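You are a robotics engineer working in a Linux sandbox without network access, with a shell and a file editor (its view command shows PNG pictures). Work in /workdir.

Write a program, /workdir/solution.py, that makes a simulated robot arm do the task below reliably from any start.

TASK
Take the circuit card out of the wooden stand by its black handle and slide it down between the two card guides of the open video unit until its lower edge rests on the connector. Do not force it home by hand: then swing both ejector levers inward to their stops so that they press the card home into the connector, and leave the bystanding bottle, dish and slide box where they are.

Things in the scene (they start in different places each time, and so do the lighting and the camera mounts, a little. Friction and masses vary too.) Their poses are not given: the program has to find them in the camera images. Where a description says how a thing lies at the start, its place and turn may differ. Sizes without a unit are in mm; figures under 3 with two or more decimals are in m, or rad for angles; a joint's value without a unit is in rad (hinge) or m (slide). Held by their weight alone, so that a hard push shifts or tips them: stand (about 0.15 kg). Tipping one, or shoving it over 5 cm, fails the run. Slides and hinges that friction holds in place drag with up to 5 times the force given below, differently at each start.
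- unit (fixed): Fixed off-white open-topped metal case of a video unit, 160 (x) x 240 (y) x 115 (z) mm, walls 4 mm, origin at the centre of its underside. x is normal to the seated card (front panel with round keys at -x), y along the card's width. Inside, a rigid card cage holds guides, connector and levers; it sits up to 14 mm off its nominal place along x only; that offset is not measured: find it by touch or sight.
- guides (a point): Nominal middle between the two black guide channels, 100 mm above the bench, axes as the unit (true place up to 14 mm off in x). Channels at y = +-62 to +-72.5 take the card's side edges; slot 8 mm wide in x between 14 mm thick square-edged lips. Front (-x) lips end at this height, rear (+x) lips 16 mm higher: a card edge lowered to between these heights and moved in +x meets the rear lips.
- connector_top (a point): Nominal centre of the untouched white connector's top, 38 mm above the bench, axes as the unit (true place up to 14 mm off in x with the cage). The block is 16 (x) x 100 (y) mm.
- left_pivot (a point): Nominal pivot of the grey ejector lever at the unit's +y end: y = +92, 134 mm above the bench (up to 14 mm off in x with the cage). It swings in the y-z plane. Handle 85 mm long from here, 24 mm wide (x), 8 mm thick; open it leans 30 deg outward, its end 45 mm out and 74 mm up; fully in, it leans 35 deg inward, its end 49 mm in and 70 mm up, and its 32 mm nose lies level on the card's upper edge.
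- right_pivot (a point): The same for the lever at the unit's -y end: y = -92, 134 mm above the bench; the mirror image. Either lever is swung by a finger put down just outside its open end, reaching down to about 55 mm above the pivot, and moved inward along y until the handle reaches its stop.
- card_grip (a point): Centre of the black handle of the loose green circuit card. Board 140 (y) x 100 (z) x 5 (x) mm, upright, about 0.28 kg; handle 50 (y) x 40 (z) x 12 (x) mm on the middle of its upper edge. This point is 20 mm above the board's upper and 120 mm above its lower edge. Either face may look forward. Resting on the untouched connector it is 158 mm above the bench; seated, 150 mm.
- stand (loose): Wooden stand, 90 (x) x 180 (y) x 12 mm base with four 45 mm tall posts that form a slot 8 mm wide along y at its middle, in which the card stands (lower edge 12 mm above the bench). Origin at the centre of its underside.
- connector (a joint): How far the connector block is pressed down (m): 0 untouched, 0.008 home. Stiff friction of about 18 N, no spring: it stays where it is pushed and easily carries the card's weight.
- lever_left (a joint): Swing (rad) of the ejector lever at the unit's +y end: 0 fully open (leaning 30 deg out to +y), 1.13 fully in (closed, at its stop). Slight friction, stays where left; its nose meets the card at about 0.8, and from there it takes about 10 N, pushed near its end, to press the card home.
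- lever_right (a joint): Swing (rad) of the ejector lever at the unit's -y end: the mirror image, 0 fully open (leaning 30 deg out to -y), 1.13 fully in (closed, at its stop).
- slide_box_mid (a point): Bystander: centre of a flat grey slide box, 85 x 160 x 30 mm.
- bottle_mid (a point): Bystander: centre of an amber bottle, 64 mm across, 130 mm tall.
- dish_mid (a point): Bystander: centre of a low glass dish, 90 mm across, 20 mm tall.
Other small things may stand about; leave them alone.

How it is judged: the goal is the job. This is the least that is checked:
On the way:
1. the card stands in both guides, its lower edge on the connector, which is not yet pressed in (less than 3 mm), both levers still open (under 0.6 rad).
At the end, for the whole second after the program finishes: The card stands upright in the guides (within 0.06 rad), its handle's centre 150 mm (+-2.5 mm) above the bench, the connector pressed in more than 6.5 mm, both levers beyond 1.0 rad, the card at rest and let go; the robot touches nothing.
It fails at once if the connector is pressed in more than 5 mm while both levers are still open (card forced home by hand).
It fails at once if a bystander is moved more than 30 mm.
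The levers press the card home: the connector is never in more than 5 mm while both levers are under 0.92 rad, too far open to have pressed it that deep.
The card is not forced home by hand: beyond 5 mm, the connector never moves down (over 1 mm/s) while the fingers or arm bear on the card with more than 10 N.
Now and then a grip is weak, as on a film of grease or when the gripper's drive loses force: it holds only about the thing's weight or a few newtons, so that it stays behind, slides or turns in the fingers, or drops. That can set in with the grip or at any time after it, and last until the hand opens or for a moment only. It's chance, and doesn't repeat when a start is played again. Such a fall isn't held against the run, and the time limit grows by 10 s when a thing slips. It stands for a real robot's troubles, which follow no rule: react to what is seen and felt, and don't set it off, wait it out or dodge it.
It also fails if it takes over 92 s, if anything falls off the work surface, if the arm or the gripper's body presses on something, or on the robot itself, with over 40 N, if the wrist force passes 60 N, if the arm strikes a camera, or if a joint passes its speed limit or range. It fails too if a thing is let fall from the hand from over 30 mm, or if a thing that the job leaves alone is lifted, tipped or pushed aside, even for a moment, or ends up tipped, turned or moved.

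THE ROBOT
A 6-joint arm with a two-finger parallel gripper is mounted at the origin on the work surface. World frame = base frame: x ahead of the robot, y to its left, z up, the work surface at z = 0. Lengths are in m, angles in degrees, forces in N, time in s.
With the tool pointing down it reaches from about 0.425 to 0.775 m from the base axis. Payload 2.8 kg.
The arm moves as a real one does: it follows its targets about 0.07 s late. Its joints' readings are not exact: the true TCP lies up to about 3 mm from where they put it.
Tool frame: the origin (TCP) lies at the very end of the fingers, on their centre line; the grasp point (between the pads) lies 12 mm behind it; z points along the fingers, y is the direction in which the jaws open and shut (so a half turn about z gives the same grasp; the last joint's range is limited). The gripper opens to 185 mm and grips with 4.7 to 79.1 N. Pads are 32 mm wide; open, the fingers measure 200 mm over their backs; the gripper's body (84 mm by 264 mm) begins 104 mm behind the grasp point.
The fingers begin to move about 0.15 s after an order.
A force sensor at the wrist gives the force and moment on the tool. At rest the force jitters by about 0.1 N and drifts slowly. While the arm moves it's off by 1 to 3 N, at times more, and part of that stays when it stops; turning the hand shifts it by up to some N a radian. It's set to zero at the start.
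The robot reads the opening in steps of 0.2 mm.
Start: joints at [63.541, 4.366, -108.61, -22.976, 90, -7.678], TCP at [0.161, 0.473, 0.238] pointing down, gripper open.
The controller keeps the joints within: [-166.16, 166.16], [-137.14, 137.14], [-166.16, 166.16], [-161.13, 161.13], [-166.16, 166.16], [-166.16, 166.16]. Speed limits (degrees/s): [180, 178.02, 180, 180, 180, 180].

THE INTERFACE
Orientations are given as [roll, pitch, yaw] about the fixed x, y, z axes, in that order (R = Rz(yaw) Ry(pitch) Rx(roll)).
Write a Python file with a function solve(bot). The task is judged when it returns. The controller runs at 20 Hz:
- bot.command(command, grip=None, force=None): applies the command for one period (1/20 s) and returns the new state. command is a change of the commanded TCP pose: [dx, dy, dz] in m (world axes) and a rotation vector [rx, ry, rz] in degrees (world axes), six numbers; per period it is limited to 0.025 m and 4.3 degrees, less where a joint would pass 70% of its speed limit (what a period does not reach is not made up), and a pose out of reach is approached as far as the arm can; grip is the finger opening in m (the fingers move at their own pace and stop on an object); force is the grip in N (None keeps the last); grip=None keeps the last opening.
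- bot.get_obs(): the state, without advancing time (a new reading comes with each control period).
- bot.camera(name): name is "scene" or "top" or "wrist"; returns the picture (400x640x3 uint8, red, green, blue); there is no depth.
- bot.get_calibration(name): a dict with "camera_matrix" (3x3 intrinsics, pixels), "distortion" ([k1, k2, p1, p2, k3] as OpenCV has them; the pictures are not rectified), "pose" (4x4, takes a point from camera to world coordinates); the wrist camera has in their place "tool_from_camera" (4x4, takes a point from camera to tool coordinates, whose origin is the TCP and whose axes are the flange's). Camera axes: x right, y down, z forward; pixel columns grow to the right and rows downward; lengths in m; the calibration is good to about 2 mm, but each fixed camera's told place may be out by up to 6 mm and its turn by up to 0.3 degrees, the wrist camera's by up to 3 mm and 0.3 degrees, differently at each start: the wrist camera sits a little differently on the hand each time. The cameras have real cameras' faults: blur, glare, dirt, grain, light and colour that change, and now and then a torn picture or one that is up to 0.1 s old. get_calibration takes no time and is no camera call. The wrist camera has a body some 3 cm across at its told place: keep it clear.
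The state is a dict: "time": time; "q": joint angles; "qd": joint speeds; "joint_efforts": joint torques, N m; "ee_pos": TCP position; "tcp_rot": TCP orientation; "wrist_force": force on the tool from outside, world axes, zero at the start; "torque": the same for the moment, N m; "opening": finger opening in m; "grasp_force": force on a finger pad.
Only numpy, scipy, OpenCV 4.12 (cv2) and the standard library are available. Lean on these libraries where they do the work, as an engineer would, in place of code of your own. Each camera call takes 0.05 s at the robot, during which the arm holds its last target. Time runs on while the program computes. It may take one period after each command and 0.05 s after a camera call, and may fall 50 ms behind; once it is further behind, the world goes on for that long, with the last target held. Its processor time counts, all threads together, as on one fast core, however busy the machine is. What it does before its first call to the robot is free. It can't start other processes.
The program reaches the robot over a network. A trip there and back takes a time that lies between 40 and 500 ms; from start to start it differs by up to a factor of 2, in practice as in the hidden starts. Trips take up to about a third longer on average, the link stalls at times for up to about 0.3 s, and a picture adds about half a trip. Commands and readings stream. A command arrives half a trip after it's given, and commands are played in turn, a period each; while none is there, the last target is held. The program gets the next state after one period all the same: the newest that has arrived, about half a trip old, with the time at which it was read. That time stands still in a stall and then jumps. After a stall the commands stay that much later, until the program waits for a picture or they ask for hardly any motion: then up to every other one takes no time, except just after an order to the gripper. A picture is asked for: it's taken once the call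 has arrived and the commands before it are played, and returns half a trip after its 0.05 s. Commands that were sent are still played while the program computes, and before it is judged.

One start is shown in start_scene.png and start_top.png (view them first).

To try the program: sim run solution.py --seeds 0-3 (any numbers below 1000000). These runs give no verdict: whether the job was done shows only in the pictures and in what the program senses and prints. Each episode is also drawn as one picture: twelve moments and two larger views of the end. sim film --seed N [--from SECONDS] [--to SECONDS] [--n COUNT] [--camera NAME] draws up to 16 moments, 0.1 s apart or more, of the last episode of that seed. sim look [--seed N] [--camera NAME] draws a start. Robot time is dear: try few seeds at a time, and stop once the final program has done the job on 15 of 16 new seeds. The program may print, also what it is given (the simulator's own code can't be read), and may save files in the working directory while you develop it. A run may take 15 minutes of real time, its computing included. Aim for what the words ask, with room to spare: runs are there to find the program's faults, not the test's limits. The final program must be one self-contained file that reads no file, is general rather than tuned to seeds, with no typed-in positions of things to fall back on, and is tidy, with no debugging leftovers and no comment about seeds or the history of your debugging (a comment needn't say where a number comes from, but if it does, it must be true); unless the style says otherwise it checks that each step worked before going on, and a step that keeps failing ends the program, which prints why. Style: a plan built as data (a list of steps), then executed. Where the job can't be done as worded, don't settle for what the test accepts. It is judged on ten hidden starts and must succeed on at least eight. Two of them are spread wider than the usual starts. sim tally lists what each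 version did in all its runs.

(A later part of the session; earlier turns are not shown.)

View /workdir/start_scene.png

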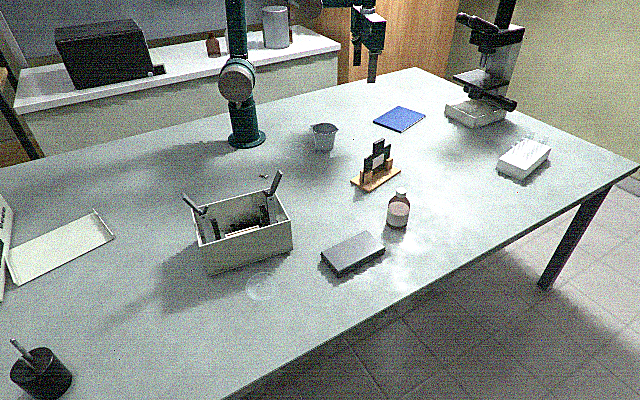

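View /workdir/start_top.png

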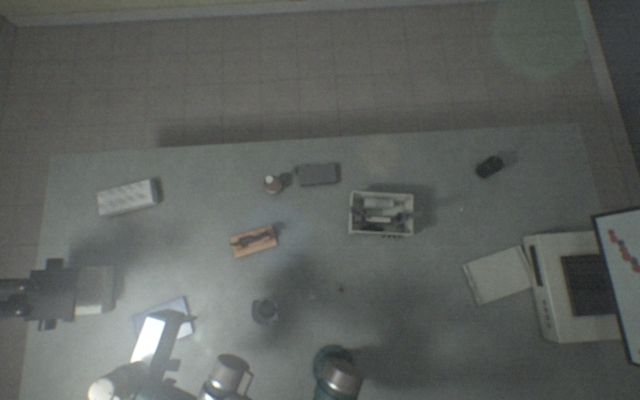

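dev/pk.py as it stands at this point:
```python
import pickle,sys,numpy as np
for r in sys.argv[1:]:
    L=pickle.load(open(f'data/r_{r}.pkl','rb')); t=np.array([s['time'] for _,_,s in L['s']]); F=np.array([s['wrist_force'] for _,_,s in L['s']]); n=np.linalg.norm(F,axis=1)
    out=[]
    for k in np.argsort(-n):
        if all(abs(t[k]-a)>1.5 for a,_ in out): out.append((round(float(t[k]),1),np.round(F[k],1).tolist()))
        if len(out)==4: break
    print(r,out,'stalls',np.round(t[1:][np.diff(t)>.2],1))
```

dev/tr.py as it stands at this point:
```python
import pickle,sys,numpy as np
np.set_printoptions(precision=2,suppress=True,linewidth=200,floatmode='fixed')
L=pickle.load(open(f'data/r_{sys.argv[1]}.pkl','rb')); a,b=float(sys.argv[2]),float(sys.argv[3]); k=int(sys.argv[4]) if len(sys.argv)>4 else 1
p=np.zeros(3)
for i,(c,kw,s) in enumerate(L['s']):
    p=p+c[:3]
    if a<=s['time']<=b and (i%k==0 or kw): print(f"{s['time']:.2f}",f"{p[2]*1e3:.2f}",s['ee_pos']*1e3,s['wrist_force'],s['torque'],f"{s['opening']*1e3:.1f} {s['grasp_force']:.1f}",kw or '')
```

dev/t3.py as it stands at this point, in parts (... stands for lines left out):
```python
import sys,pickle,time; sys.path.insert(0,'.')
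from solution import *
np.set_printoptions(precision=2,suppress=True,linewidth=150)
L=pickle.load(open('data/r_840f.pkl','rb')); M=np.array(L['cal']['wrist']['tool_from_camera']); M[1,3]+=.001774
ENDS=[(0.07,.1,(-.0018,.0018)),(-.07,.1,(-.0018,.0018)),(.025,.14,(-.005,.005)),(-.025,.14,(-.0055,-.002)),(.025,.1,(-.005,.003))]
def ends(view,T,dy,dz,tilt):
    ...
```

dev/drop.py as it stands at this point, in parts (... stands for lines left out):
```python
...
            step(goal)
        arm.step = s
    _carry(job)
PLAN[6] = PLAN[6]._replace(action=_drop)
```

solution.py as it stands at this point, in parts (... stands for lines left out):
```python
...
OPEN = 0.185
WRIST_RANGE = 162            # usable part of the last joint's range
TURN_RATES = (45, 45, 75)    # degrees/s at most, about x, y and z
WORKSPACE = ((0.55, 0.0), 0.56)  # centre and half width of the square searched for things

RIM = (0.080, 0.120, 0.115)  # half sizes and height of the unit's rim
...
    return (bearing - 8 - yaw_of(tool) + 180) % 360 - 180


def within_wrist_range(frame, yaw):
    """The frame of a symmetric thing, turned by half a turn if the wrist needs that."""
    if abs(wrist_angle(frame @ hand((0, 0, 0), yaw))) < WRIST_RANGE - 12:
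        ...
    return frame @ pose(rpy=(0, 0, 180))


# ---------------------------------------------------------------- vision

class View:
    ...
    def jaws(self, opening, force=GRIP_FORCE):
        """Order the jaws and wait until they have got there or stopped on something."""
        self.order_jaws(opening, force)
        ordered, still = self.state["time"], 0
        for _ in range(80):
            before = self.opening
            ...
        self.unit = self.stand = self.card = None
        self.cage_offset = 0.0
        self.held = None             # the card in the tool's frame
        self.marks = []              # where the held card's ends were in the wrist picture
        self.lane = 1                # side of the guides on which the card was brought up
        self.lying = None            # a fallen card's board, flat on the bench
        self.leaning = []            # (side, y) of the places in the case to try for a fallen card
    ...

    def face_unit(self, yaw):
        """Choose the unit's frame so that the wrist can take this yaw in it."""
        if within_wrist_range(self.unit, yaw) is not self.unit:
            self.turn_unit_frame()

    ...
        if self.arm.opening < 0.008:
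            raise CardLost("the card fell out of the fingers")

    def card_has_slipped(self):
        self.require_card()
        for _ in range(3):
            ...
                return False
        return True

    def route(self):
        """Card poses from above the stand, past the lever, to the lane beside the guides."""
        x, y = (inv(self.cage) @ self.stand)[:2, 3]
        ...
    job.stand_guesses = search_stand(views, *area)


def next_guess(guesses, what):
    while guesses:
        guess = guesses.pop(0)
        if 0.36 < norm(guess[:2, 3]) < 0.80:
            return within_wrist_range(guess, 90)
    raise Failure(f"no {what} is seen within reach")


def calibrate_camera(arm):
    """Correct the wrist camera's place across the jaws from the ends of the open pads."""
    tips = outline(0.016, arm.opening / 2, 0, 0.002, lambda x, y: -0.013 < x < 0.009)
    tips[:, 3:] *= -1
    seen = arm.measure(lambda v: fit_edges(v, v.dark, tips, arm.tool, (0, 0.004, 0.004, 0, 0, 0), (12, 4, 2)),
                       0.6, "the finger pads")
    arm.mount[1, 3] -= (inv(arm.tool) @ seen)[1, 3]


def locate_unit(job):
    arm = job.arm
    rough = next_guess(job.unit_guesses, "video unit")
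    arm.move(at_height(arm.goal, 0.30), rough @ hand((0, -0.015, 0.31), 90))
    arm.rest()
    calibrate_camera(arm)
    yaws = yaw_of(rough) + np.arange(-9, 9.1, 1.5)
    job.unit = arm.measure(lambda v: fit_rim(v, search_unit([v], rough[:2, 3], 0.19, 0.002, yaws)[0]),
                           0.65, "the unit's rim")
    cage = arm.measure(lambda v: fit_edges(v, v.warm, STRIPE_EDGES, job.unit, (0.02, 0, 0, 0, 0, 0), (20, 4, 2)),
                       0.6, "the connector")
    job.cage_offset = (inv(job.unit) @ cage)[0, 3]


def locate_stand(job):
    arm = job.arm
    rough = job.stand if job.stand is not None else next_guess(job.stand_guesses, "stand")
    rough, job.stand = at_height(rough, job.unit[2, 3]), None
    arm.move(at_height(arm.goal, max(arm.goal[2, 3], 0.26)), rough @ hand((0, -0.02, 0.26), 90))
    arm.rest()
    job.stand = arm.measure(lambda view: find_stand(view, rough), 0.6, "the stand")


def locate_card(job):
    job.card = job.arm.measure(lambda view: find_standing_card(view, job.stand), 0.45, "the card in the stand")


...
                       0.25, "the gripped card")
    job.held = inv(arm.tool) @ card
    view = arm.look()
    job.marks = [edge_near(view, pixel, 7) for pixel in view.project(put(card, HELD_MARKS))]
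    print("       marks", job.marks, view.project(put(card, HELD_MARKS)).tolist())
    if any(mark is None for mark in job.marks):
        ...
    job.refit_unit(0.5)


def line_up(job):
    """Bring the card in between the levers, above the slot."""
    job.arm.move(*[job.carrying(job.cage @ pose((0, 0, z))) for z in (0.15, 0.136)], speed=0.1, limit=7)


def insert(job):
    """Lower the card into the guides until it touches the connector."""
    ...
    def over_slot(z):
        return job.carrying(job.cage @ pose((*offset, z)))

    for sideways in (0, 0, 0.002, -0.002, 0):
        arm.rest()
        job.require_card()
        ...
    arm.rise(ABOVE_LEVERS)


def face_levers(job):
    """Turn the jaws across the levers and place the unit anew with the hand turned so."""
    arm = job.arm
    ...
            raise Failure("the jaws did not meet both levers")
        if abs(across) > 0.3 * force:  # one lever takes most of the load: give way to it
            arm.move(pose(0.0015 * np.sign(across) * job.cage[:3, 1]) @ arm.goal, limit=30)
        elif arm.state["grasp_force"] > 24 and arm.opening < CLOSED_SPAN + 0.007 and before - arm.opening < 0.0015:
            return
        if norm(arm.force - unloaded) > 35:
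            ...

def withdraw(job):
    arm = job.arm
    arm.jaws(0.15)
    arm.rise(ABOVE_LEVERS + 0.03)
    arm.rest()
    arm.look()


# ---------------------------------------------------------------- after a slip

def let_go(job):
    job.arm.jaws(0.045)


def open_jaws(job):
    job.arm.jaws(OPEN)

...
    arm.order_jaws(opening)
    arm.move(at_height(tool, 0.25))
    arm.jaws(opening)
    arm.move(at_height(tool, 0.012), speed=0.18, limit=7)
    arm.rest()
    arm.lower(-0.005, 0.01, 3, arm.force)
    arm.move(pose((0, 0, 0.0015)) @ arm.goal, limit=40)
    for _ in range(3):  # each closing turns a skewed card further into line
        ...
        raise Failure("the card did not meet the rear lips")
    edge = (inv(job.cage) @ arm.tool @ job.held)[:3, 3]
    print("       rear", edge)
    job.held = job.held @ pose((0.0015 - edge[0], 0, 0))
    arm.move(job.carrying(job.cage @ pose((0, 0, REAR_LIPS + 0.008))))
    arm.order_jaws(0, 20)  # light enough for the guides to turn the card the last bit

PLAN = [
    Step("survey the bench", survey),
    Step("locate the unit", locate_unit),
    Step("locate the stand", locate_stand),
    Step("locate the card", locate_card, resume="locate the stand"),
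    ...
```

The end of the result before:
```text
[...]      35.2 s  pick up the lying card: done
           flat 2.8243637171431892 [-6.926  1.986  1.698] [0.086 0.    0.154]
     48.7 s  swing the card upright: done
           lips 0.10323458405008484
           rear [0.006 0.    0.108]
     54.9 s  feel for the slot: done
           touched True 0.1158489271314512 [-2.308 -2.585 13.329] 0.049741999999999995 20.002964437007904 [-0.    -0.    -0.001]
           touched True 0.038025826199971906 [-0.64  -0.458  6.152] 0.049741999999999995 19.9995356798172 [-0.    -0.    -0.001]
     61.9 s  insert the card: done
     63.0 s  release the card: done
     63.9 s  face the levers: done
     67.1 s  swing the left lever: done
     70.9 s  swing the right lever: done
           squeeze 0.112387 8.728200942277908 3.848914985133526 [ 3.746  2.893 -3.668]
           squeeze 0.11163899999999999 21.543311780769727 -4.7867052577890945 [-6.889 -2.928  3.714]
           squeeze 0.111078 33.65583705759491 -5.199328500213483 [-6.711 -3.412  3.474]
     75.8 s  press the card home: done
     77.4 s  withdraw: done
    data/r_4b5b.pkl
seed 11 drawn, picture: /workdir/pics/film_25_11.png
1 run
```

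```bash
cd /workdir; python3 dev/pk.py 4b5b 8c30; python3 dev/tr.py 4b5b 22 26.5 3; sim film --seed 11 --from 22 --to 62 --n 16
```

View /workdir/pics/film_25_11.png

```text
4b5b [(33.0, [-15.0, 11.8, 34.8]), (23.7, [1.0, 5.6, 15.8]), (56.0, [-2.8, -2.7, 15.5]), (51.6, [-2.9, -2.4, 11.8])] stalls [ 3.9  6.2  9.6 14.5 16.  19.7 27.9 48.8 64. ]
8c30 [(52.0, [4.2, 4.0, -6.5]), (37.4, [-0.3, 0.8, 7.7]), (43.0, [-0.1, 5.6, 5.2]), (46.7, [-0.7, -2.4, 4.3])] stalls [ 5.2  7.9 11.4 16.8 18.4 20.5 22.4 25.8 29.6 40.9]
22.01 -218.31 [ 486.30 -136.67   21.01] [-0.78  1.13  0.38] [-0.03 -0.00  0.02] 0.4 0.0 
22.16 -219.15 [ 486.63 -136.83   21.18] [-0.42  0.70  0.60] [-0.04 -0.01  0.02] 0.4 0.0 
22.31 -219.85 [ 486.06 -136.58   19.99] [-0.62  1.17  0.15] [-0.02  0.01 -0.00] 0.4 0.0 
22.46 -220.60 [ 485.89 -136.50   18.96] [-0.36  0.89  0.11] [-0.03 -0.02  0.02] 0.4 0.0 
22.61 -221.97 [ 485.72 -136.45   17.76] [-0.62  0.96  0.36] [-0.02  0.00  0.01] 0.4 0.0 
22.76 -223.43 [ 485.59 -136.39   16.24] [-0.45  1.00  0.21] [-0.04  0.00  0.02] 0.4 0.0 
22.91 -224.77 [ 485.84 -136.47   14.98] [-3.04  1.92  7.32] [ 0.18  0.53 -0.00] 0.4 3.7 
23.06 -223.04 [ 486.76 -136.88   14.81] [-3.67  2.19 13.84] [ 0.23  0.57 -0.00] 0.4 7.1 
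23.21 -223.79 [ 486.64 -136.84   14.96] [1.06 0.29 5.65] [-0.20 -0.50  0.00] 0.4 2.7 
23.36 -223.79 [ 486.65 -136.82   14.97] [1.13 0.16 5.60] [-0.23 -0.48  0.01] 0.4 2.7 
23.51 -223.79 [ 486.00 -138.48   14.90] [ 0.23  4.70 10.24] [ 0.73 -0.39  0.04] 0.4 5.2 
23.66 -223.79 [ 483.81 -143.31   14.80] [ 1.00  5.55 15.82] [ 0.87 -0.64  0.10] 0.4 7.7 
23.81 -223.79 [ 480.02 -150.29   14.80] [ 1.42  5.00 14.95] [ 0.75 -0.70  0.13] 0.4 7.4 
23.96 -223.79 [ 475.24 -158.61   14.79] [ 1.68  4.51 15.15] [ 0.73 -0.69  0.12] 0.4 7.5 
24.11 -223.79 [ 470.11 -167.57   14.79] [ 1.38  4.80 15.36] [ 0.73 -0.68  0.13] 0.4 7.5 
24.26 -223.79 [ 465.06 -176.35   14.78] [ 0.93  4.17 14.88] [ 0.72 -0.67  0.12] 0.4 7.6 
24.41 -223.79 [ 460.53 -184.26   14.79] [ 1.21  4.62 14.99] [ 0.73 -0.68  0.13] 0.4 7.6 
24.56 -223.79 [ 456.88 -190.58   14.77] [ 1.28  4.41 15.54] [ 0.71 -0.67  0.13] 0.4 7.7 
24.71 -223.79 [ 454.47 -194.80   14.78] [ 0.81  3.95 15.44] [ 0.72 -0.68  0.12] 0.4 7.7 
24.86 -219.24 [ 453.49 -196.52   14.81] [ 1.36  3.84 13.45] [ 0.64 -0.69  0.12] 0.4 6.9 
25.01 -205.87 [ 449.95 -195.23   18.16] [-1.16  0.55 -1.42] [-0.02  0.01  0.00] 0.4 0.0 
25.16 -202.56 [ 448.90 -194.82   31.22] [-0.86  1.06  0.90] [-0.02  0.03  0.02] 0.4 0.0 {'grip': 0.185, 'force': 40}
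25.31 -184.62 [ 448.78 -195.19   35.29] [-0.86  0.29 -1.40] [-0.04 -0.01  0.00] 0.4 0.0 
25.46 -148.54 [ 447.65 -194.76   54.50] [-1.64  0.80 -1.26] [-0.05 -0.03  0.01] 19.3 0.0 
25.61 -101.29 [ 448.28 -195.17   93.87] [-0.94  1.15 -0.93] [-0.04 -0.00  0.01] 47.1 0.0 
25.76 -52.00 [ 449.20 -195.73  143.45] [-0.57  1.79  0.02] [-0.03  0.00  0.00] 75.4 0.0 
25.91 -10.20 [ 450.14 -196.30  193.35] [-0.81  0.76  0.42] [-0.02  0.01  0.01] 103.6 0.0 
26.06 16.03 [ 450.91 -196.78  233.75] [-0.81  1.30  0.86] [-0.03 -0.01  0.00] 131.6 0.0 
26.21 22.29 [ 446.89 -194.33  256.64] [0.93 0.11 1.28] [-0.09 -0.11  0.01] 159.9 0.0 
26.36 22.29 [ 430.44 -184.30  263.50] [-0.09  0.39  0.51] [-0.04 -0.02  0.01] 182.3 0.0 
picture: /workdir/pics/part_1_11.png
```

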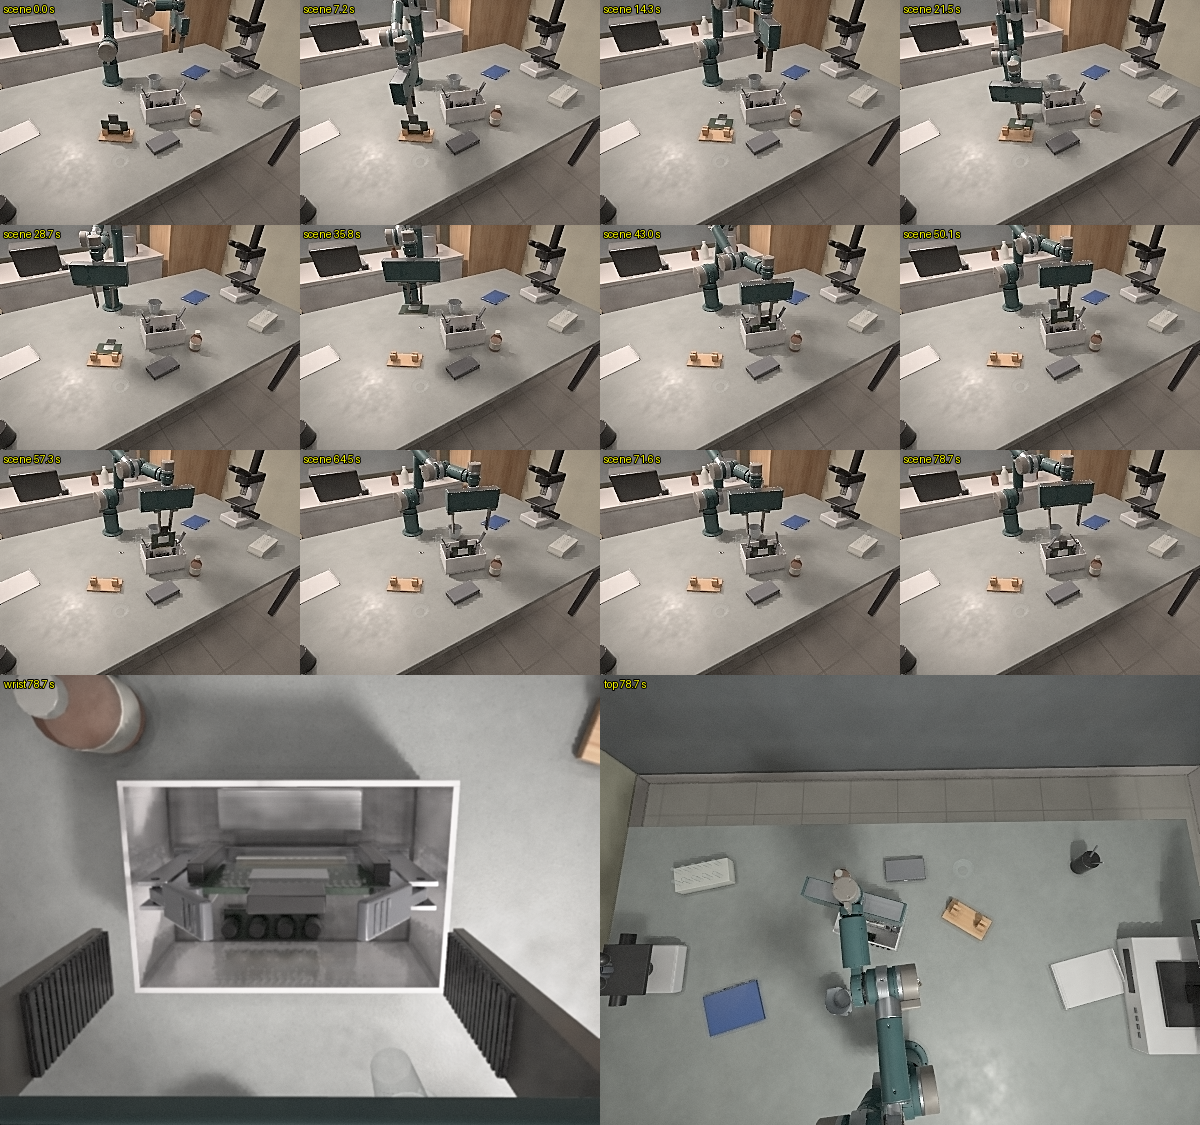

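```bash
cd /workdir; cp solution.py dev/v4.py; python3 - <<'E'
import re
s=open('solution.py').read()
def rep(a,b):
    global s
    assert s.count(a)==1,a
    s=s.replace(a,b)
def between(a,b,new):
    global s
    i=s.index(a); j=s.index(b,i) if b else len(s); s=s[:i]+new+s[j:]
s=re.sub(r'\n *print\("      .*','',s)
rep('((0.55, 0.0), 0.56)','((0.55, 0.0), 0.62)')
between("def within_wrist_range(","# ---------------------------------------------------------------- vision",'''def wrist_can_take(frame, yaw):
    return abs(wrist_angle(frame @ hand((0, 0, 0), yaw))) < WRIST_RANGE - 12


def within_wrist_range(frame, yaw):
    """The frame of a symmetric thing, turned by half a turn if the wrist needs that."""
    return frame if wrist_can_take(frame, yaw) else frame @ pose(rpy=(0, 0, 180))


''')
rep("if within_wrist_range(self.unit, yaw) is not self.unit:","if not wrist_can_take(self.unit, yaw):")
between("        ordered, still = self.state","    def look(",'''        ordered, start, still = self.state["time"], self.opening, 0
        for _ in range(80):
            before = self.opening
            self.step()
            if self.fresh:
                still = still + 1 if abs(self.opening - before) < 3e-4 else 0
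            begun = abs(self.opening - start) > 0.003 or self.state["time"] - ordered > 0.8
            if abs(self.opening - opening) < 0.002 or (begun and still >= 4):
                break

''')
between("    def card_has_slipped(self):","    def route(self):",'''    def card_is_unmoved(self, slide=0.0, views=None):
        """Whether a picture shows the held card's ends where they were, or slid down by so much."""
        for view in views or (self.arm.look() for _ in range(3)):
            if all(edge_near(view, pixel + self.mark_shift(view, point, slide), 2) is not None
                   for point, pixel in self.marks):
                return True
        return False

    def mark_shift(self, view, point, slide):
        before, after = view.project(put(self.arm.tool @ self.held, [point, np.subtract(point, (0, 0, slide))]))
        return after - before

''')
rep("        self.marks = []              # where the held card's ends were in the wrist picture\n","        self.marks = []              # (point, pixel): the held card's ends in the wrist picture\n        self.regrasped = False\n")
between("def next_guess(","def locate_stand(",'''def next_guess(guesses, what):
    """The best guess within reach; it moves down the list in case it proves wrong."""
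    guesses[:] = [T for T in guesses if 0.36 < norm(T[:2, 3]) < 0.80]
    if not guesses:
        raise Failure(f"no {what} is seen within reach")
    guess = guesses.pop(0)
    guesses.insert(1, guess)
    return within_wrist_range(guess, 90)


def calibrate_camera(job):
    """Correct the wrist camera's place across and along the fingers from the open pads' ends."""
    arm = job.arm
    tips = outline(0.016, arm.opening / 2, 0, 0.002, lambda x, y: -0.013 < x < 0.009)
    tips[:, 3:] *= -1
    seen = arm.measure(lambda v: fit_edges(v, v.dark, tips, arm.tool, (0, 0.004, 0.004, 0, 0, 0), (14, 4, 2)),
                       0.6, "the finger pads")
    arm.mount[:3, 3] -= (inv(arm.tool) @ seen)[:3, 3]


def locate_unit(job):
    arm = job.arm
    rough = next_guess(job.unit_guesses, "video unit")
    arm.move(at_height(arm.goal, 0.30), rough @ hand((0, -0.015, 0.31), 90))
    arm.rest()
    yaws = yaw_of(rough) + np.arange(-9, 9.1, 1.5)
    job.unit = arm.measure(lambda v: fit_rim(v, search_unit([v], rough[:2, 3], 0.19, 0.002, yaws)[0]),
                           0.6, "the unit's rim")
    cage = arm.measure(lambda v: fit_edges(v, v.warm, STRIPE_EDGES, job.unit, (0.02, 0, 0, 0, 0, 0), (20, 4, 2)),
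                       0.5, "the connector")
    job.cage_offset = (inv(job.unit) @ cage)[0, 3]


''')
rep('''lambda view: find_stand(view, rough), 0.6, "the stand")''','''lambda view: find_stand(view, rough), 0.5, "the stand")''')
rep('''job.stand), 0.45, "the card in the stand")''','''job.stand), 0.4, "the card in the stand")''')
between("    job.marks = [edge_near(view, pixel, 7)","def line_up(",'''    found = [edge_near(view, pixel, 7) for pixel in view.project(put(card, HELD_MARKS))]
    job.marks = [(point, pixel) for point, pixel in zip(HELD_MARKS, found) if pixel is not None]
    if not job.marks:
        raise Failure("the gripped card's ends are not where they should be")


def lift(job):
    """Raise the card a little within the stand's slot and see that it comes along."""
    arm = job.arm
    arm.move(pose((0, 0, 0.012)) @ arm.goal, accel=0.4)
    arm.rest()
    job.require_card()
    if not job.card_is_unmoved():
        raise Failure("the card did not come along with the fingers")
    if arm.grip_is_weak:
        raise Failure("the jaws have lost their force")
    arm.watch_grip = True


def carry(job):
    """Bring the card past the lever, to just in front of or behind the guides."""
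    arm = job.arm
    job.face_unit(90)
    job.lane = 1 if (inv(job.cage) @ job.stand)[0, 3] > 0 else -1
    arm.move(*map(job.carrying, [at_height(job.card, CARRY_HEIGHT), *job.route()[1:]]))
    arm.rest()
    job.require_card()
    if not job.card_is_unmoved():
        job.require_card()
        view = arm.look()
        slide = next((s for s in np.arange(0.001, 0.028, 0.001) if job.card_is_unmoved(s, [view])), None)
        if slide is not None:  # still straight, only lower: the guides are the nearest safe place
            print(f"The card has slid about {slide * 1e3:.0f} mm in the fingers.")
            job.held = job.held @ pose((0, 0, -slide))
        elif not job.regrasped:  # twice running, the picture is the likelier cause; the force guard decides
            job.regrasped = True
            raise Failure("the card has turned in the fingers")
    job.refit_unit(0.5)


''')
rep('''    job.arm.move(*[job.carrying(job.cage @ pose((0, 0, z))) for z in (0.15, 0.136)], speed=0.1, limit=7)
''','''    job.arm.move(*[job.carrying(job.cage @ pose((0, 0, z))) for z in (0.15, 0.136)], speed=0.1, limit=7)
    job.require_card()
''')
between("    for sideways in (0, 0, 0.002","def face_levers(",'''    # Height to go down to, speed, and the force that counts as a contact.
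    stages = [(FRONT_LIPS - 0.005, 0.025, 4), (0.06, 0.035, 5),
              (CONNECTOR_TOP + 0.005, 0.02, 4), (CONNECTOR_TOP - 0.005, 0.005, 3.5)]
    stopped_at = np.inf
    for sideways in (0, 0.002, -0.002, 0.004, -0.004, 0):
        arm.rest()
        job.require_card()
        unloaded = arm.force
        any(arm.lower(over_slot(z)[2, 3], speed, limit, unloaded) for z, speed, limit in stages)
        job.require_card()
        height = job.card_height()
        if height < CONNECTOR_TOP + 0.005:
            return
        if height > FRONT_LIPS - 0.005:  # on the guides: the height tells on which lips
            arm.move(over_slot(REAR_LIPS + 0.008), speed=0.06, limit=45)
            on_rear_lips = height > (FRONT_LIPS + REAR_LIPS) / 2
            offset += (0.0015 * job.outward * (-1 if on_rear_lips else 1), sideways - offset[1])
            arm.move(over_slot(REAR_LIPS + 0.012))
        elif abs(height - stopped_at) > 0.003:  # stopped early within the guides: feel again, slowly
            arm.move(over_slot(height + 0.003), limit=45)
            stages.insert(0, (height - 0.004, 0.005, 3.5))
        elif height < CONNECTOR_TOP + HANDLE_TOP - GRIP_HEIGHT and not job.card_is_unmoved():
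            return  # it slid down ahead of the hand and already stands on the connector
        else:
            break
        stopped_at = height
    raise Failure("the card does not go down the guides")


def let_go(job):
    opening = max(job.arm.opening, 0.012) + 0.03
    job.arm.jaws(opening)
    if job.arm.opening < opening - 0.01:
        raise Failure("the jaws do not open")


def release(job):
    let_go(job)
    job.arm.rise(ABOVE_LEVERS)


''')
rep('''def let_go(job):
    job.arm.jaws(0.045)


''','')
rep("arm.opening < CLOSED_SPAN + 0.007 and","arm.opening < CLOSED_SPAN + 0.004 and")
rep('''        elif arm.state["grasp_force"] > 24 and arm.opening < CLOSED_SPAN + 0.004 and before - arm.opening < 0.0015:
            return
''','''        elif arm.state["grasp_force"] > 24 and arm.opening < CLOSED_SPAN + 0.004 and before - arm.opening < 0.0015:
            return print(f"The levers stand {arm.opening * 1e3:.1f} mm apart and give no further.")
''')
rep('''    arm.jaws(0.15)
    arm.rise(ABOVE_LEVERS + 0.03)
    arm.rest()
    arm.look()
''','''    arm.jaws(0.15)
    if arm.opening < 0.14:
        raise Failure("the jaws do not open")
    arm.rise(ABOVE_LEVERS + 0.03)
    arm.rest()
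''')
rep('''    arm.move(at_height(tool, 0.012), speed=0.18, limit=7)
    arm.rest()
    arm.lower(-0.005, 0.01, 3, arm.force)''','''    arm.move(at_height(tool, 0.009), speed=0.18, limit=7)
    arm.rest()
    arm.lower(-0.005, 0.005, 2.5, arm.force)''')
rep("job.held @ pose((0.0015 - edge[0], 0, 0))","job.held @ pose((0.0022 - edge[0], 0, 0))  # the slot's play and the give of the grip")
rep('''    Step("locate the unit", locate_unit),''','''    Step("calibrate the wrist camera", calibrate_camera),
    Step("locate the unit", locate_unit),''')
open('solution.py','w').write(s)
E
sed -i 's/PLAN\[6\] = PLAN\[6\]/PLAN[7] = PLAN[7]/' dev/drop.py
for s in 20 21 22 23 24 25 26 27 28 29 30 31; do sim look --seed $s --camera wrist; done > data/looks.txt
python3 - <<'E'
import pickle
from solution import *
cal=pickle.load(open('data/r_840f.pkl','rb'))['cal']['wrist']
for l in open('data/looks.txt'):
    v=View(cv2.imread(l.split()[-1])[...,::-1],cal,np.array(cal['tool_from_camera']))
    tips = outline(0.016, .184569 / 2, 0, 0.002, lambda x, y: -0.013 < x < 0.009); tips[:, 3:] *= -1
    T,sh=fit_edges(v, v.dark, tips, np.eye(4), (0, 0.004, 0.004, 0, 0, 0), (14, 4, 2)); print(np.round(T[:3,3]*1e3,1),sh,end='; ')
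E
sed -n '/^# -* the job/,$p' solution.py
```

```text
[ 0.   0.4 -2.5] 1.0; [ 0.   0.8 -1.7] 1.0; [0.  0.9 0. ] 1.0; [ 0.   1.  -3.4] 1.0; [ 0.  -2.1 -0.2] 1.0; [ 0.  -1.8 -1.2] 1.0; [ 0.  -0.6 -1.7] 1.0; [0.  2.6 0.1] 1.0; [ 0.  -0.8  0.5] 1.0; [ 0.   0.5 -2.4] 1.0; [0.  0.1 0.2] 1.0; [ 0.   2.9 -1.4] 1.0; # ---------------------------------------------------------------- the job

class Job:
    """What the steps know and hand on to each other."""

    def __init__(self, bot):
        self.arm = Arm(bot)
        self.unit_guesses, self.stand_guesses = [], []
        self.unit = self.stand = self.card = None
        self.cage_offset = 0.0
        self.held = None             # the card in the tool's frame
        self.marks = []              # (point, pixel): the held card's ends in the wrist picture
        self.regrasped = False
        self.lane = 1                # side of the guides on which the card was brought up
        self.lying = None            # a fallen card's board, flat on the bench
        self.leaning = []            # (side, y) of the places in the case to try for a fallen card

    @property
    def cage(self):
        return self.unit @ pose((self.cage_offset, 0, 0))

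    @property
    def outward(self):
        """1 if the unit frame's x points away from the robot (to the rear), else -1."""
        return np.sign(self.unit[:2, 0] @ self.unit[:2, 3])

    def turn_unit_frame(self):
        self.unit, self.cage_offset = self.unit @ pose(rpy=(0, 0, 180)), -self.cage_offset

    def face_unit(self, yaw):
        """Choose the unit's frame so that the wrist can take this yaw in it."""
        if not wrist_can_take(self.unit, yaw):
            self.turn_unit_frame()

    def refit_unit(self, least):
        self.unit = self.arm.measure(lambda view: fit_rim(view, self.unit), least, "the unit's rim")

    def carrying(self, card):
        """The tool pose that brings the held card to the given pose."""
        return card @ inv(self.held)

    def card_height(self):
        return (self.arm.tool @ self.held)[2, 3] - self.unit[2, 3]

    def require_card(self):
        if self.arm.opening < 0.008:
            raise CardLost("the card fell out of the fingers")

    def card_is_unmoved(self, slide=0.0, views=None):
        """Whether a picture shows the held card's ends where they were, or slid down by so much."""
        for view in views or (self.arm.look() for _ in range(3)):
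            if all(edge_near(view, pixel + self.mark_shift(view, point, slide), 2) is not None
                   for point, pixel in self.marks):
                return True
        return False

    def mark_shift(self, view, point, slide):
        before, after = view.project(put(self.arm.tool @ self.held, [point, np.subtract(point, (0, 0, slide))]))
        return after - before

    def route(self):
        """Card poses from above the stand, past the lever, to the lane beside the guides."""
        x, y = (inv(self.cage) @ self.stand)[:2, 3]
        share = 0.24 / max(abs(y), 0.24)
        gate = (self.lane * max(LANE, self.lane * x * share), y * share, CARRY_HEIGHT)
        return [self.stand @ pose((0, 0, CARRY_HEIGHT)), self.cage @ pose(gate),
                self.cage @ pose((self.lane * LANE, 0, CARRY_HEIGHT))]


def survey(job):
    views = [job.arm.look("top"), job.arm.look("scene")]
    area = (*WORKSPACE, 0.004, range(-90, 90, 3))
    job.unit_guesses = search_unit(views, *area)
    job.stand_guesses = search_stand(views, *area)


def next_guess(guesses, what):
    """The best guess within reach; it moves down the list in case it proves wrong."""
    guesses[:] = [T for T in guesses if 0.36 < norm(T[:2, 3]) < 0.80]
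    if not guesses:
        raise Failure(f"no {what} is seen within reach")
    guess = guesses.pop(0)
    guesses.insert(1, guess)
    return within_wrist_range(guess, 90)


def calibrate_camera(job):
    """Correct the wrist camera's place across and along the fingers from the open pads' ends."""
    arm = job.arm
    tips = outline(0.016, arm.opening / 2, 0, 0.002, lambda x, y: -0.013 < x < 0.009)
    tips[:, 3:] *= -1
    seen = arm.measure(lambda v: fit_edges(v, v.dark, tips, arm.tool, (0, 0.004, 0.004, 0, 0, 0), (14, 4, 2)),
                       0.6, "the finger pads")
    arm.mount[:3, 3] -= (inv(arm.tool) @ seen)[:3, 3]


def locate_unit(job):
    arm = job.arm
    rough = next_guess(job.unit_guesses, "video unit")
    arm.move(at_height(arm.goal, 0.30), rough @ hand((0, -0.015, 0.31), 90))
    arm.rest()
    yaws = yaw_of(rough) + np.arange(-9, 9.1, 1.5)
    job.unit = arm.measure(lambda v: fit_rim(v, search_unit([v], rough[:2, 3], 0.19, 0.002, yaws)[0]),
                           0.6, "the unit's rim")
    cage = arm.measure(lambda v: fit_edges(v, v.warm, STRIPE_EDGES, job.unit, (0.02, 0, 0, 0, 0, 0), (20, 4, 2)),
                       0.5, "the connector")
    job.cage_offset = (inv(job.unit) @ cage)[0, 3]


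def locate_stand(job):
    arm = job.arm
    rough = job.stand if job.stand is not None else next_guess(job.stand_guesses, "stand")
    rough, job.stand = at_height(rough, job.unit[2, 3]), None
    arm.move(at_height(arm.goal, max(arm.goal[2, 3], 0.26)), rough @ hand((0, -0.02, 0.26), 90))
    arm.rest()
    job.stand = arm.measure(lambda view: find_stand(view, rough), 0.5, "the stand")


def locate_card(job):
    job.card = job.arm.measure(lambda view: find_standing_card(view, job.stand), 0.4, "the card in the stand")


def grasp(job):
    arm = job.arm
    arm.order_jaws(0.045)
    arm.move(job.card @ hand((0, 0, HANDLE_TOP + 0.03), 90))
    arm.jaws(0.045)
    arm.move(job.card @ hand((0, 0, GRIP_HEIGHT), 90), speed=0.1, limit=8)
    arm.rest()
    arm.jaws(0)
    if not 0.009 < arm.opening < 0.015:
        raise Failure(f"the jaws closed to {arm.opening * 1e3:.0f} mm, not on the handle")
    card = arm.measure(lambda v: fit_edges(v, v.dark, CARD_EDGES, job.card, (0.002, 0, 0, 0, 0, 0.5), (5, 2)),
                       0.25, "the gripped card")
    job.held = inv(arm.tool) @ card
    view = arm.look()
    found = [edge_near(view, pixel, 7) for pixel in view.project(put(card, HELD_MARKS))]
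    job.marks = [(point, pixel) for point, pixel in zip(HELD_MARKS, found) if pixel is not None]
    if not job.marks:
        raise Failure("the gripped card's ends are not where they should be")


def lift(job):
    """Raise the card a little within the stand's slot and see that it comes along."""
    arm = job.arm
    arm.move(pose((0, 0, 0.012)) @ arm.goal, accel=0.4)
    arm.rest()
    job.require_card()
    if not job.card_is_unmoved():
        raise Failure("the card did not come along with the fingers")
    if arm.grip_is_weak:
        raise Failure("the jaws have lost their force")
    arm.watch_grip = True


def carry(job):
    """Bring the card past the lever, to just in front of or behind the guides."""
    arm = job.arm
    job.face_unit(90)
    job.lane = 1 if (inv(job.cage) @ job.stand)[0, 3] > 0 else -1
    arm.move(*map(job.carrying, [at_height(job.card, CARRY_HEIGHT), *job.route()[1:]]))
    arm.rest()
    job.require_card()
    if not job.card_is_unmoved():
        job.require_card()
        view = arm.look()
        slide = next((s for s in np.arange(0.001, 0.028, 0.001) if job.card_is_unmoved(s, [view])), None)
        if slide is not None:  # still straight, only lower: the guides are the nearest safe place
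            print(f"The card has slid about {slide * 1e3:.0f} mm in the fingers.")
            job.held = job.held @ pose((0, 0, -slide))
        elif not job.regrasped:  # twice running, the picture is the likelier cause; the force guard decides
            job.regrasped = True
            raise Failure("the card has turned in the fingers")
    job.refit_unit(0.5)


def line_up(job):
    """Bring the card in between the levers, above the slot."""
    job.arm.move(*[job.carrying(job.cage @ pose((0, 0, z))) for z in (0.15, 0.136)], speed=0.1, limit=7)
    job.require_card()


def insert(job):
    """Lower the card into the guides until it touches the connector."""
    arm = job.arm
    offset = np.zeros(2)

    def over_slot(z):
        return job.carrying(job.cage @ pose((*offset, z)))

    # Height to go down to, speed, and the force that counts as a contact.
    stages = [(FRONT_LIPS - 0.005, 0.025, 4), (0.06, 0.035, 5),
              (CONNECTOR_TOP + 0.005, 0.02, 4), (CONNECTOR_TOP - 0.005, 0.005, 3.5)]
    stopped_at = np.inf
    for sideways in (0, 0.002, -0.002, 0.004, -0.004, 0):
        arm.rest()
        job.require_card()
        unloaded = arm.force
        any(arm.lower(over_slot(z)[2, 3], speed, limit, unloaded) for z, speed, limit in stages)
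        job.require_card()
        height = job.card_height()
        if height < CONNECTOR_TOP + 0.005:
            return
        if height > FRONT_LIPS - 0.005:  # on the guides: the height tells on which lips
            arm.move(over_slot(REAR_LIPS + 0.008), speed=0.06, limit=45)
            on_rear_lips = height > (FRONT_LIPS + REAR_LIPS) / 2
            offset += (0.0015 * job.outward * (-1 if on_rear_lips else 1), sideways - offset[1])
            arm.move(over_slot(REAR_LIPS + 0.012))
        elif abs(height - stopped_at) > 0.003:  # stopped early within the guides: feel again, slowly
            arm.move(over_slot(height + 0.003), limit=45)
            stages.insert(0, (height - 0.004, 0.005, 3.5))
        elif height < CONNECTOR_TOP + HANDLE_TOP - GRIP_HEIGHT and not job.card_is_unmoved():
            return  # it slid down ahead of the hand and already stands on the connector
        else:
            break
        stopped_at = height
    raise Failure("the card does not go down the guides")


def let_go(job):
    opening = max(job.arm.opening, 0.012) + 0.03
    job.arm.jaws(opening)
    if job.arm.opening < opening - 0.01:
        raise Failure("the jaws do not open")


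def release(job):
    let_go(job)
    job.arm.rise(ABOVE_LEVERS)


def face_levers(job):
    """Turn the jaws across the levers and place the unit anew with the hand turned so."""
    arm = job.arm
    if job.outward < 0:
        job.turn_unit_frame()
    arm.rise(ABOVE_LEVERS)
    arm.order_jaws(OPEN)
    arm.move(job.cage @ hand((0, 0, ABOVE_LEVERS), 0))
    arm.rest()
    job.refit_unit(0.6)


def reach_levers(job, y):
    """Put the open jaws down to the levers' handles, with their middle at y."""
    arm = job.arm
    arm.rise(ABOVE_LEVERS)
    arm.order_jaws(OPEN)
    arm.move(job.cage @ hand((0, y, ABOVE_LEVERS), 0))
    arm.jaws(OPEN)
    arm.move(job.cage @ hand((0, y, ON_LEVERS), 0), speed=0.06, limit=8)


def swing_lever(job, side):
    """Swing one lever to just short of the card, far enough for the jaws to span both."""
    middle = OUTSIDE_OPEN - OPEN / 2
    span = 2 * (OUTSIDE_SWUNG - middle)
    reach_levers(job, side * middle)
    job.arm.jaws(span, 20)
    if job.arm.opening > span + 0.008:
        raise Failure("the lever stopped short")
    job.arm.jaws(span + 0.012, 20)


def press_home(job):
    """Squeeze both levers, harder and harder, until they stand at their stops."""
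    arm = job.arm
    reach_levers(job, 0)
    arm.rest()
    unloaded = arm.force
    for force in (12, 25, 40, 55, 70):
        before = arm.opening
        arm.jaws(CLOSED_SPAN - 0.02, force)
        across = (arm.force - unloaded) @ job.cage[:3, 1]
        if arm.opening < CLOSED_SPAN - 0.012:
            raise Failure("the jaws did not meet both levers")
        if abs(across) > 0.3 * force:  # one lever takes most of the load: give way to it
            arm.move(pose(0.0015 * np.sign(across) * job.cage[:3, 1]) @ arm.goal, limit=30)
        elif arm.state["grasp_force"] > 24 and arm.opening < CLOSED_SPAN + 0.004 and before - arm.opening < 0.0015:
            return print(f"The levers stand {arm.opening * 1e3:.1f} mm apart and give no further.")
        if norm(arm.force - unloaded) > 35:
            break
    raise Failure(f"the levers stopped {arm.opening * 1e3:.0f} mm apart, short of their stops")


def withdraw(job):
    arm = job.arm
    arm.jaws(0.15)
    if arm.opening < 0.14:
        raise Failure("the jaws do not open")
    arm.rise(ABOVE_LEVERS + 0.03)
    arm.rest()


# ---------------------------------------------------------------- after a slip

def open_jaws(job):
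    job.arm.jaws(OPEN)


def set_down(job):
    """Lower the card until the stand's base carries it, and let go."""
    arm = job.arm
    for shift in (0.0015, -0.003, 0.0045, -0.006, 0):
        arm.rest()
        unloaded = arm.force
        arm.lower(arm.goal[2, 3] - job.card_height() + BASE[2] - 0.003, 0.03, 4, unloaded)
        job.require_card()
        if job.card_height() < POST_TOP - 0.006:
            return let_go(job)
        arm.move(pose((0, 0, 0.008)) @ arm.goal, limit=45)
        arm.move(pose(shift * job.stand[:3, 0]) @ arm.goal)
    raise Failure("the card does not go back into the stand")


def put_back(job):
    """Take the card back to the stand, where it comes to rest straight for a new grasp."""
    arm = job.arm
    job.require_card()
    route = job.route()[::-1]
    if norm((arm.goal @ job.held - route[0])[:2, 3]) > 0.15:
        route = route[1:]
    arm.rise(job.carrying(route[0])[2, 3], speed=0.15, limit=45)
    arm.move(*map(job.carrying, route))
    arm.rest()
    job.require_card()
    job.stand = arm.measure(lambda view: find_stand(view, job.stand), 0.4, "the stand")
    arm.move(job.carrying(job.stand @ pose((0, 0, 0.105))), speed=0.1, limit=7)
    set_down(job)


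# ---------------------------------------------------------------- after a fall

def stands_in_guides(job):
    """Feel with the jaws for the handle of a card that stands on the connector."""
    arm = job.arm
    arm.order_jaws(0.045)
    arm.move(job.cage @ hand((0, 0, ABOVE_LEVERS), 90), speed=0.25)
    arm.jaws(0.045)
    arm.move(job.cage @ hand((0, 0, CONNECTOR_TOP + HANDLE_TOP - 0.02), 90), speed=0.07, limit=7)
    arm.jaws(0, 10)
    found = 0.009 < arm.opening < 0.015
    if not found:
        arm.rise(ABOVE_LEVERS)
    return found


def find_fallen_card(job):
    """Look along the card's way; returns the step that can take it from where it is."""
    arm = job.arm
    job.face_unit(90)
    if norm((arm.goal - job.cage)[:2, 3]) < LANE / 2 and stands_in_guides(job):
        return "release the card"
    arm.rise(0.28, limit=30)
    arm.order_jaws(OPEN)
    between = pose((job.stand - job.unit)[:3, 3] / 2) @ job.unit
    for place in (job.unit, within_wrist_range(between, 90), job.stand):
        arm.move(place @ hand((0, 0, 0.33), 90))
        arm.rest()
        for view in (arm.look(), arm.look()):
            job.lying, share = find_lying_card(view, place[:2, 3])
            if share > 0.6:
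                return "clear the lying card"
            if place is job.unit and (handle := find_handle_on_rim(view, job.unit)):
                job.leaning = [handle]
                return "gather the leaning card"
            if place is job.stand and find_standing_card(view, find_stand(view, job.stand)[0])[1] > 0.5:
                return "locate the stand"
    job.leaning = [(side, y) for y in (0, 0.035, -0.035) for side in (job.lane, -job.lane)]
    return "gather the leaning card"


def gather_leaning_card(job):
    """Close the jaws just above the rim on a card that leans in the case, which rights it."""
    arm = job.arm
    for side, y in job.leaning:
        x, y = side * 0.048, np.clip(y, -0.046, 0.046)
        above = job.unit @ hand((x, y, 0.155), 90)
        arm.rise(above[2, 3])
        arm.order_jaws(0.125)
        arm.move(at_height(above, arm.goal[2, 3]), above)
        arm.jaws(0.125)
        arm.move(job.unit @ hand((x, y, RIM[2] + 0.005), 90), speed=0.06, limit=7)
        for opening in np.arange(0.12, 0.01, -0.004):
            arm.order_jaws(opening, 15)
            arm.step()
        arm.jaws(0, 15)
        if arm.opening > 0.008:
            job.lane, job.held = side, inv(arm.tool) @ job.unit @ pose((x, y, FLOOR))
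            arm.order_jaws(0)
            arm.move(pose((0, 0, 0.015)) @ arm.goal, speed=0.04, limit=40)
            arm.rest()
            if not 0.009 < arm.opening < 0.015:
                raise Failure("the jaws did not get the leaning card's handle")
            return
    raise Failure("the card is nowhere to be found")


def obstacles(job):
    """Points on the unit's walls and levers and on the stand."""
    walls = [outline(*RIM[:2], z, 0.005)[:, :3] for z in (0.01, RIM[2])]
    levers = [(job.cage_offset + x, side * (0.096 + 0.045 * u), 0.134 + 0.076 * u)
              for x in (-0.012, 0.012) for side in (-1, 1) for u in np.linspace(0, 1, 6)]
    stand = np.r_[BASE_EDGES[:, :3], outline(0.018, 0.07, POST_TOP, 0.005)[:, :3]]
    return np.r_[put(job.unit, np.vstack([*walls, levers])), put(job.stand, stand)]


def hand_fits(tool, opening, points):
    """Whether fingers, body and camera can go straight down to the bench at this pose."""
    x, y, height = (put(inv(tool), points) * (1, 1, -1)).T
    fingers = (abs(x) < 0.018) & (abs(y) < opening / 2 + 0.008 + 0.11 * height)
    body = (abs(x) < 0.047) & (abs(y) < 0.137) & (height > 0.12)
    camera = (abs(x - 0.078) < 0.035) & (abs(y) < 0.04) & (height > 0.18)
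    return not (fingers | body | camera).any()


def lying_grasp(board):
    """Tool pose and opening for the handle's narrow sides, the board on the camera's side."""
    tool = board @ hand((BOARD_TOP / 2 - LYING_GRIP, 0, 0), 0)
    excess = wrist_angle(tool) - np.clip(wrist_angle(tool), -WRIST_RANGE, WRIST_RANGE)
    return tool @ pose(rpy=(0, 0, -excess)), 0.06 + 0.0007 * abs(excess)


def can_pick_up(board, points):
    x, y, z = put(inv(board), points).T
    overhung = ((abs(x) < 0.055) & (abs(y) < 0.075) & (z > 0.12)).any()
    tool, opening = lying_grasp(board)
    return not overhung and 0.415 < norm(tool[:2, 3]) < 0.76 and hand_fits(tool, opening, points)


def plan_drag(board, points):
    """A fingertip pose on the board and the shortest clear drag after which it can be picked up."""
    low = points[points[:, 2] < 0.03]

    def touches(T):
        x, y, _ = put(inv(T), low).T
        return ((abs(x) < 0.048) & (abs(y) < 0.068) | (abs(x + 0.068) < 0.02) & (abs(y) < 0.023)).sum()

    for length in (0.04, 0.07, 0.10, 0.13, 0.16):
        for heading in np.radians(range(0, 360, 15)):
            shift = length * np.array((np.cos(heading), np.sin(heading), 0))
            way = [pose(u * shift) for u in (0, 0.25, 0.5, 0.75, 1 - 0.012 / length, 1)]
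            if not all(can_pick_up(T @ board, points) for T in way[-2:]):
                continue
            if any(touches(T @ board) > touches(board) + 2 for T in way):
                continue
            for turn in sorted(range(-90, 90, 15), key=abs):
                tool = within_wrist_range(board @ pose((-0.01, 0, 0), (0, 0, turn)), 0) @ hand((0, 0, 0), 0)
                if all(hand_fits(T @ tool, 0, points) and norm((T @ tool)[:2, 3]) > 0.415 for T in way):
                    return tool, shift
    raise Failure("the hand cannot get at the fallen card")


def clear_lying_card(job):
    """Place the lying card exactly; if the hand has no room there, drag it out first."""
    arm = job.arm
    for _ in range(3):
        spot = job.lying[:2, 3]
        arm.order_jaws(OPEN)
        arm.move(at_height(arm.goal, 0.26), at_height(lying_grasp(job.lying)[0], 0.26))
        arm.rest()
        job.lying = at_height(arm.measure(lambda view: find_lying_card(view, spot), 0.55, "the lying card", 0.002), 0)
        stand, share = find_stand(arm.look(), job.stand)
        if share > 0.5:
            job.stand = stand
        if can_pick_up(job.lying, obstacles(job)):
            return
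        tool, shift = plan_drag(job.lying, obstacles(job))
        arm.order_jaws(0)
        arm.move(at_height(tool, 0.25), speed=0.25)
        arm.move(at_height(tool, 0.02), speed=0.25, limit=8)
        arm.rest()
        if not arm.lower(-0.002, 0.012, 8, arm.force):
            raise Failure("the fingertips did not meet the lying card")
        arm.move(pose((0, 0, -0.001)) @ arm.goal, limit=40)
        arm.move(pose(shift) @ arm.goal, speed=0.07, limit=35)
        arm.move(pose((0, 0, 0.02)) @ arm.goal, limit=50)
        job.lying = pose(shift) @ job.lying
    raise Failure("the fallen card cannot be dragged clear")


def pick_up_lying_card(job):
    arm = job.arm
    tool, opening = lying_grasp(job.lying)
    arm.order_jaws(opening)
    arm.move(at_height(tool, 0.25))
    arm.jaws(opening)
    arm.move(at_height(tool, 0.009), speed=0.18, limit=7)
    arm.rest()
    arm.lower(-0.005, 0.005, 2.5, arm.force)
    arm.move(pose((0, 0, 0.0015)) @ arm.goal, limit=40)
    for _ in range(3):  # each closing turns a skewed card further into line
        arm.jaws(0, 60)
        if abs(arm.opening - 0.05) < 0.001:
            arm.move(at_height(arm.goal, 0.26), accel=0.6)
            return job.require_card()
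        arm.jaws(0.06)
    raise Failure("the jaws did not get the lying card's handle")


def swing_card_upright(job):
    """Turn the card upright in the pads by pushing its lower edge against the rear wall."""
    arm = job.arm
    if job.outward < 0:
        job.turn_unit_frame()
    wall = RIM[0] - WALL - 0.0025  # the card's middle when it lies against the wall
    rearward = job.unit[:3, 0]
    lean = np.interp(norm(job.unit[:2, 3]), (0.42, 0.66), (45, 22))  # as much as the arm's reach allows

    def arc(slope):
        return np.array((-np.cos(np.radians(slope)), 0, np.sin(np.radians(slope))))

    def pads_at(point, tilt):
        return job.unit @ pose(point, (0, tilt, 0)) @ hand((0, 0, -0.005), 0)

    start = (wall - 0.012, 0, 0.098) + LYING_GRIP * arc(lean)
    arm.move(pads_at((start[0], 0, 0.265), 0), accel=0.6)
    arm.move(pads_at(start + (0, 0, 0.03), lean), pads_at(start, lean), speed=0.15, limit=10)
    arm.rest()
    job.require_card()
    arm.order_jaws(0, 30)
    if not arm.feel(rearward, 0.03, 0.015, 1.5, arm.force):
        raise Failure("the card's edge did not meet the wall")
    start[0] += (arm.goal - pads_at(start, lean))[:3, 3] @ rearward
    for u in np.linspace(0, 1, 60):  # a little wide and high, so that the edge drags up the wall
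        point = start + 1.08 * LYING_GRIP * (arc(lean + u * (80 - lean)) - arc(lean))
        arm.step(pads_at(point + (0, 0, 0.005 * min(1, 3 * u)), lean * (1 - u)))
        if norm(arm.force) > 30:
            raise Failure("the card does not turn in the pads")
    arm.move(pose(-0.005 * rearward - (0, 0, 0.068)) @ arm.goal, speed=0.12)
    arm.rest()
    job.require_card()
    # Once the card lies flat on the wall it turns about the rim, which takes far more force.
    unloaded = arm.force
    arm.feel(rearward, 0.012, 0.015, 10, unloaded)
    turning = (unloaded - arm.force) @ rearward
    if not arm.feel(rearward, 0.04, 0.012, max(1.6 * turning, turning + 1.2), unloaded):
        raise Failure("the card did not come to lie on the wall")
    job.held = inv(arm.tool) @ job.unit @ pose((wall, 0, 0.035))
    job.held[1, 3], job.marks, job.lane = 0, [], 1
    arm.order_jaws(0, 60)
    arm.move(pose(-0.012 * rearward) @ arm.goal)
    arm.move(job.carrying(job.route()[-1]))
    arm.rest()
    job.refit_unit(0.4)
    job.require_card()


def feel_for_slot(job):
    """Place the card's lower edge in the hand by touching the front lips, then the rear lips."""
    arm = job.arm
    x = -0.011  # the middle of the front lips
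    arm.order_jaws(0, 60)
    arm.move(*[job.carrying(job.cage @ pose((x, 0, z))) for z in (0.15, FRONT_LIPS + 0.018)], speed=0.1, limit=7)
    arm.rest()
    unloaded = arm.force
    if not arm.feel((0, 0, -1), 0.04, 0.015, 3, unloaded):
        job.require_card()
        raise Failure("the card did not meet the front lips")
    job.held = inv(arm.tool) @ at_height(arm.tool @ job.held, job.unit[2, 3] + FRONT_LIPS)
    arm.move(pose((0, 0, 0.008)) @ arm.goal, limit=40)
    arm.rest()
    if not arm.feel(job.cage[:3, 0], 0.022, 0.008, 1.5, arm.force):
        job.require_card()
        raise Failure("the card did not meet the rear lips")
    edge = (inv(job.cage) @ arm.tool @ job.held)[:3, 3]
    job.held = job.held @ pose((0.0022 - edge[0], 0, 0))  # the slot's play and the give of the grip
    arm.move(job.carrying(job.cage @ pose((0, 0, REAR_LIPS + 0.008))))
    arm.order_jaws(0, 20)  # light enough for the guides to turn the card the last bit


# ---------------------------------------------------------------- plan

# After a step comes the one it returns, or else `then`, or else the next in the list. A failed
# step is undone and the plan goes on at `resume` (by default the same step); if the card was
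# lost it goes on at SEARCH.
Step = namedtuple("Step", "name action undo resume then tries", defaults=(None, None, None, 3))
SEARCH, END = "find the fallen card", "end"

PLAN = [
    Step("survey the bench", survey),
    Step("calibrate the wrist camera", calibrate_camera),
    Step("locate the unit", locate_unit),
    Step("locate the stand", locate_stand),
    Step("locate the card", locate_card, resume="locate the stand"),
    Step("grasp the card", grasp, let_go, "locate the stand"),
    Step("lift the card", lift, set_down, "locate the stand"),
    Step("carry the card", carry, put_back, "locate the stand"),
    Step("line up with the guides", line_up, put_back, "locate the stand"),
    Step("insert the card", insert, put_back, "locate the stand"),
    Step("release the card", release),
    Step("face the levers", face_levers),
    Step("swing the left lever", lambda job: swing_lever(job, 1), open_jaws),
    Step("swing the right lever", lambda job: swing_lever(job, -1), open_jaws),
    Step("press the card home", press_home, open_jaws, "face the levers"),
    Step("withdraw", withdraw, then=END),

    Step(SEARCH, find_fallen_card),
    Step("gather the leaning card", gather_leaning_card, let_go, SEARCH, tries=2),
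    Step("put the card in the stand", put_back, then="locate the stand"),
    Step("clear the lying card", clear_lying_card, resume=SEARCH, tries=2),
    Step("pick up the lying card", pick_up_lying_card, resume="clear the lying card"),
    Step("swing the card upright", swing_card_upright, tries=1),
    Step("feel for the slot", feel_for_slot, then="insert the card"),
]


def solve(bot):
    job = Job(bot)
    names = [step.name for step in PLAN]
    failures = Counter()
    name = names[0]

    def say(text):
        print(f"{job.arm.state['time']:5.1f} s  {text}")

    while name != END:
        step = PLAN[names.index(name)]
        try:
            name = step.action(job) or step.then or names[names.index(name) + 1]
            say(f"{step.name}: done")
        except Failure as failure:
            say(f"{step.name}: {failure}")
            failures[step.name] += 1
            lost = isinstance(failure, CardLost)
            if failures[step.name] >= (3 if lost else step.tries):
                return say(f"Giving up: '{step.name}' failed {failures[step.name]} time(s).")
            name = SEARCH if lost else step.resume or step.name
            try:
                if step.undo and not lost:
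                    step.undo(job)
            except CardLost:
                name = SEARCH
            except Failure as second:
                return say(f"Giving up: could not undo '{step.name}': {second}")
```

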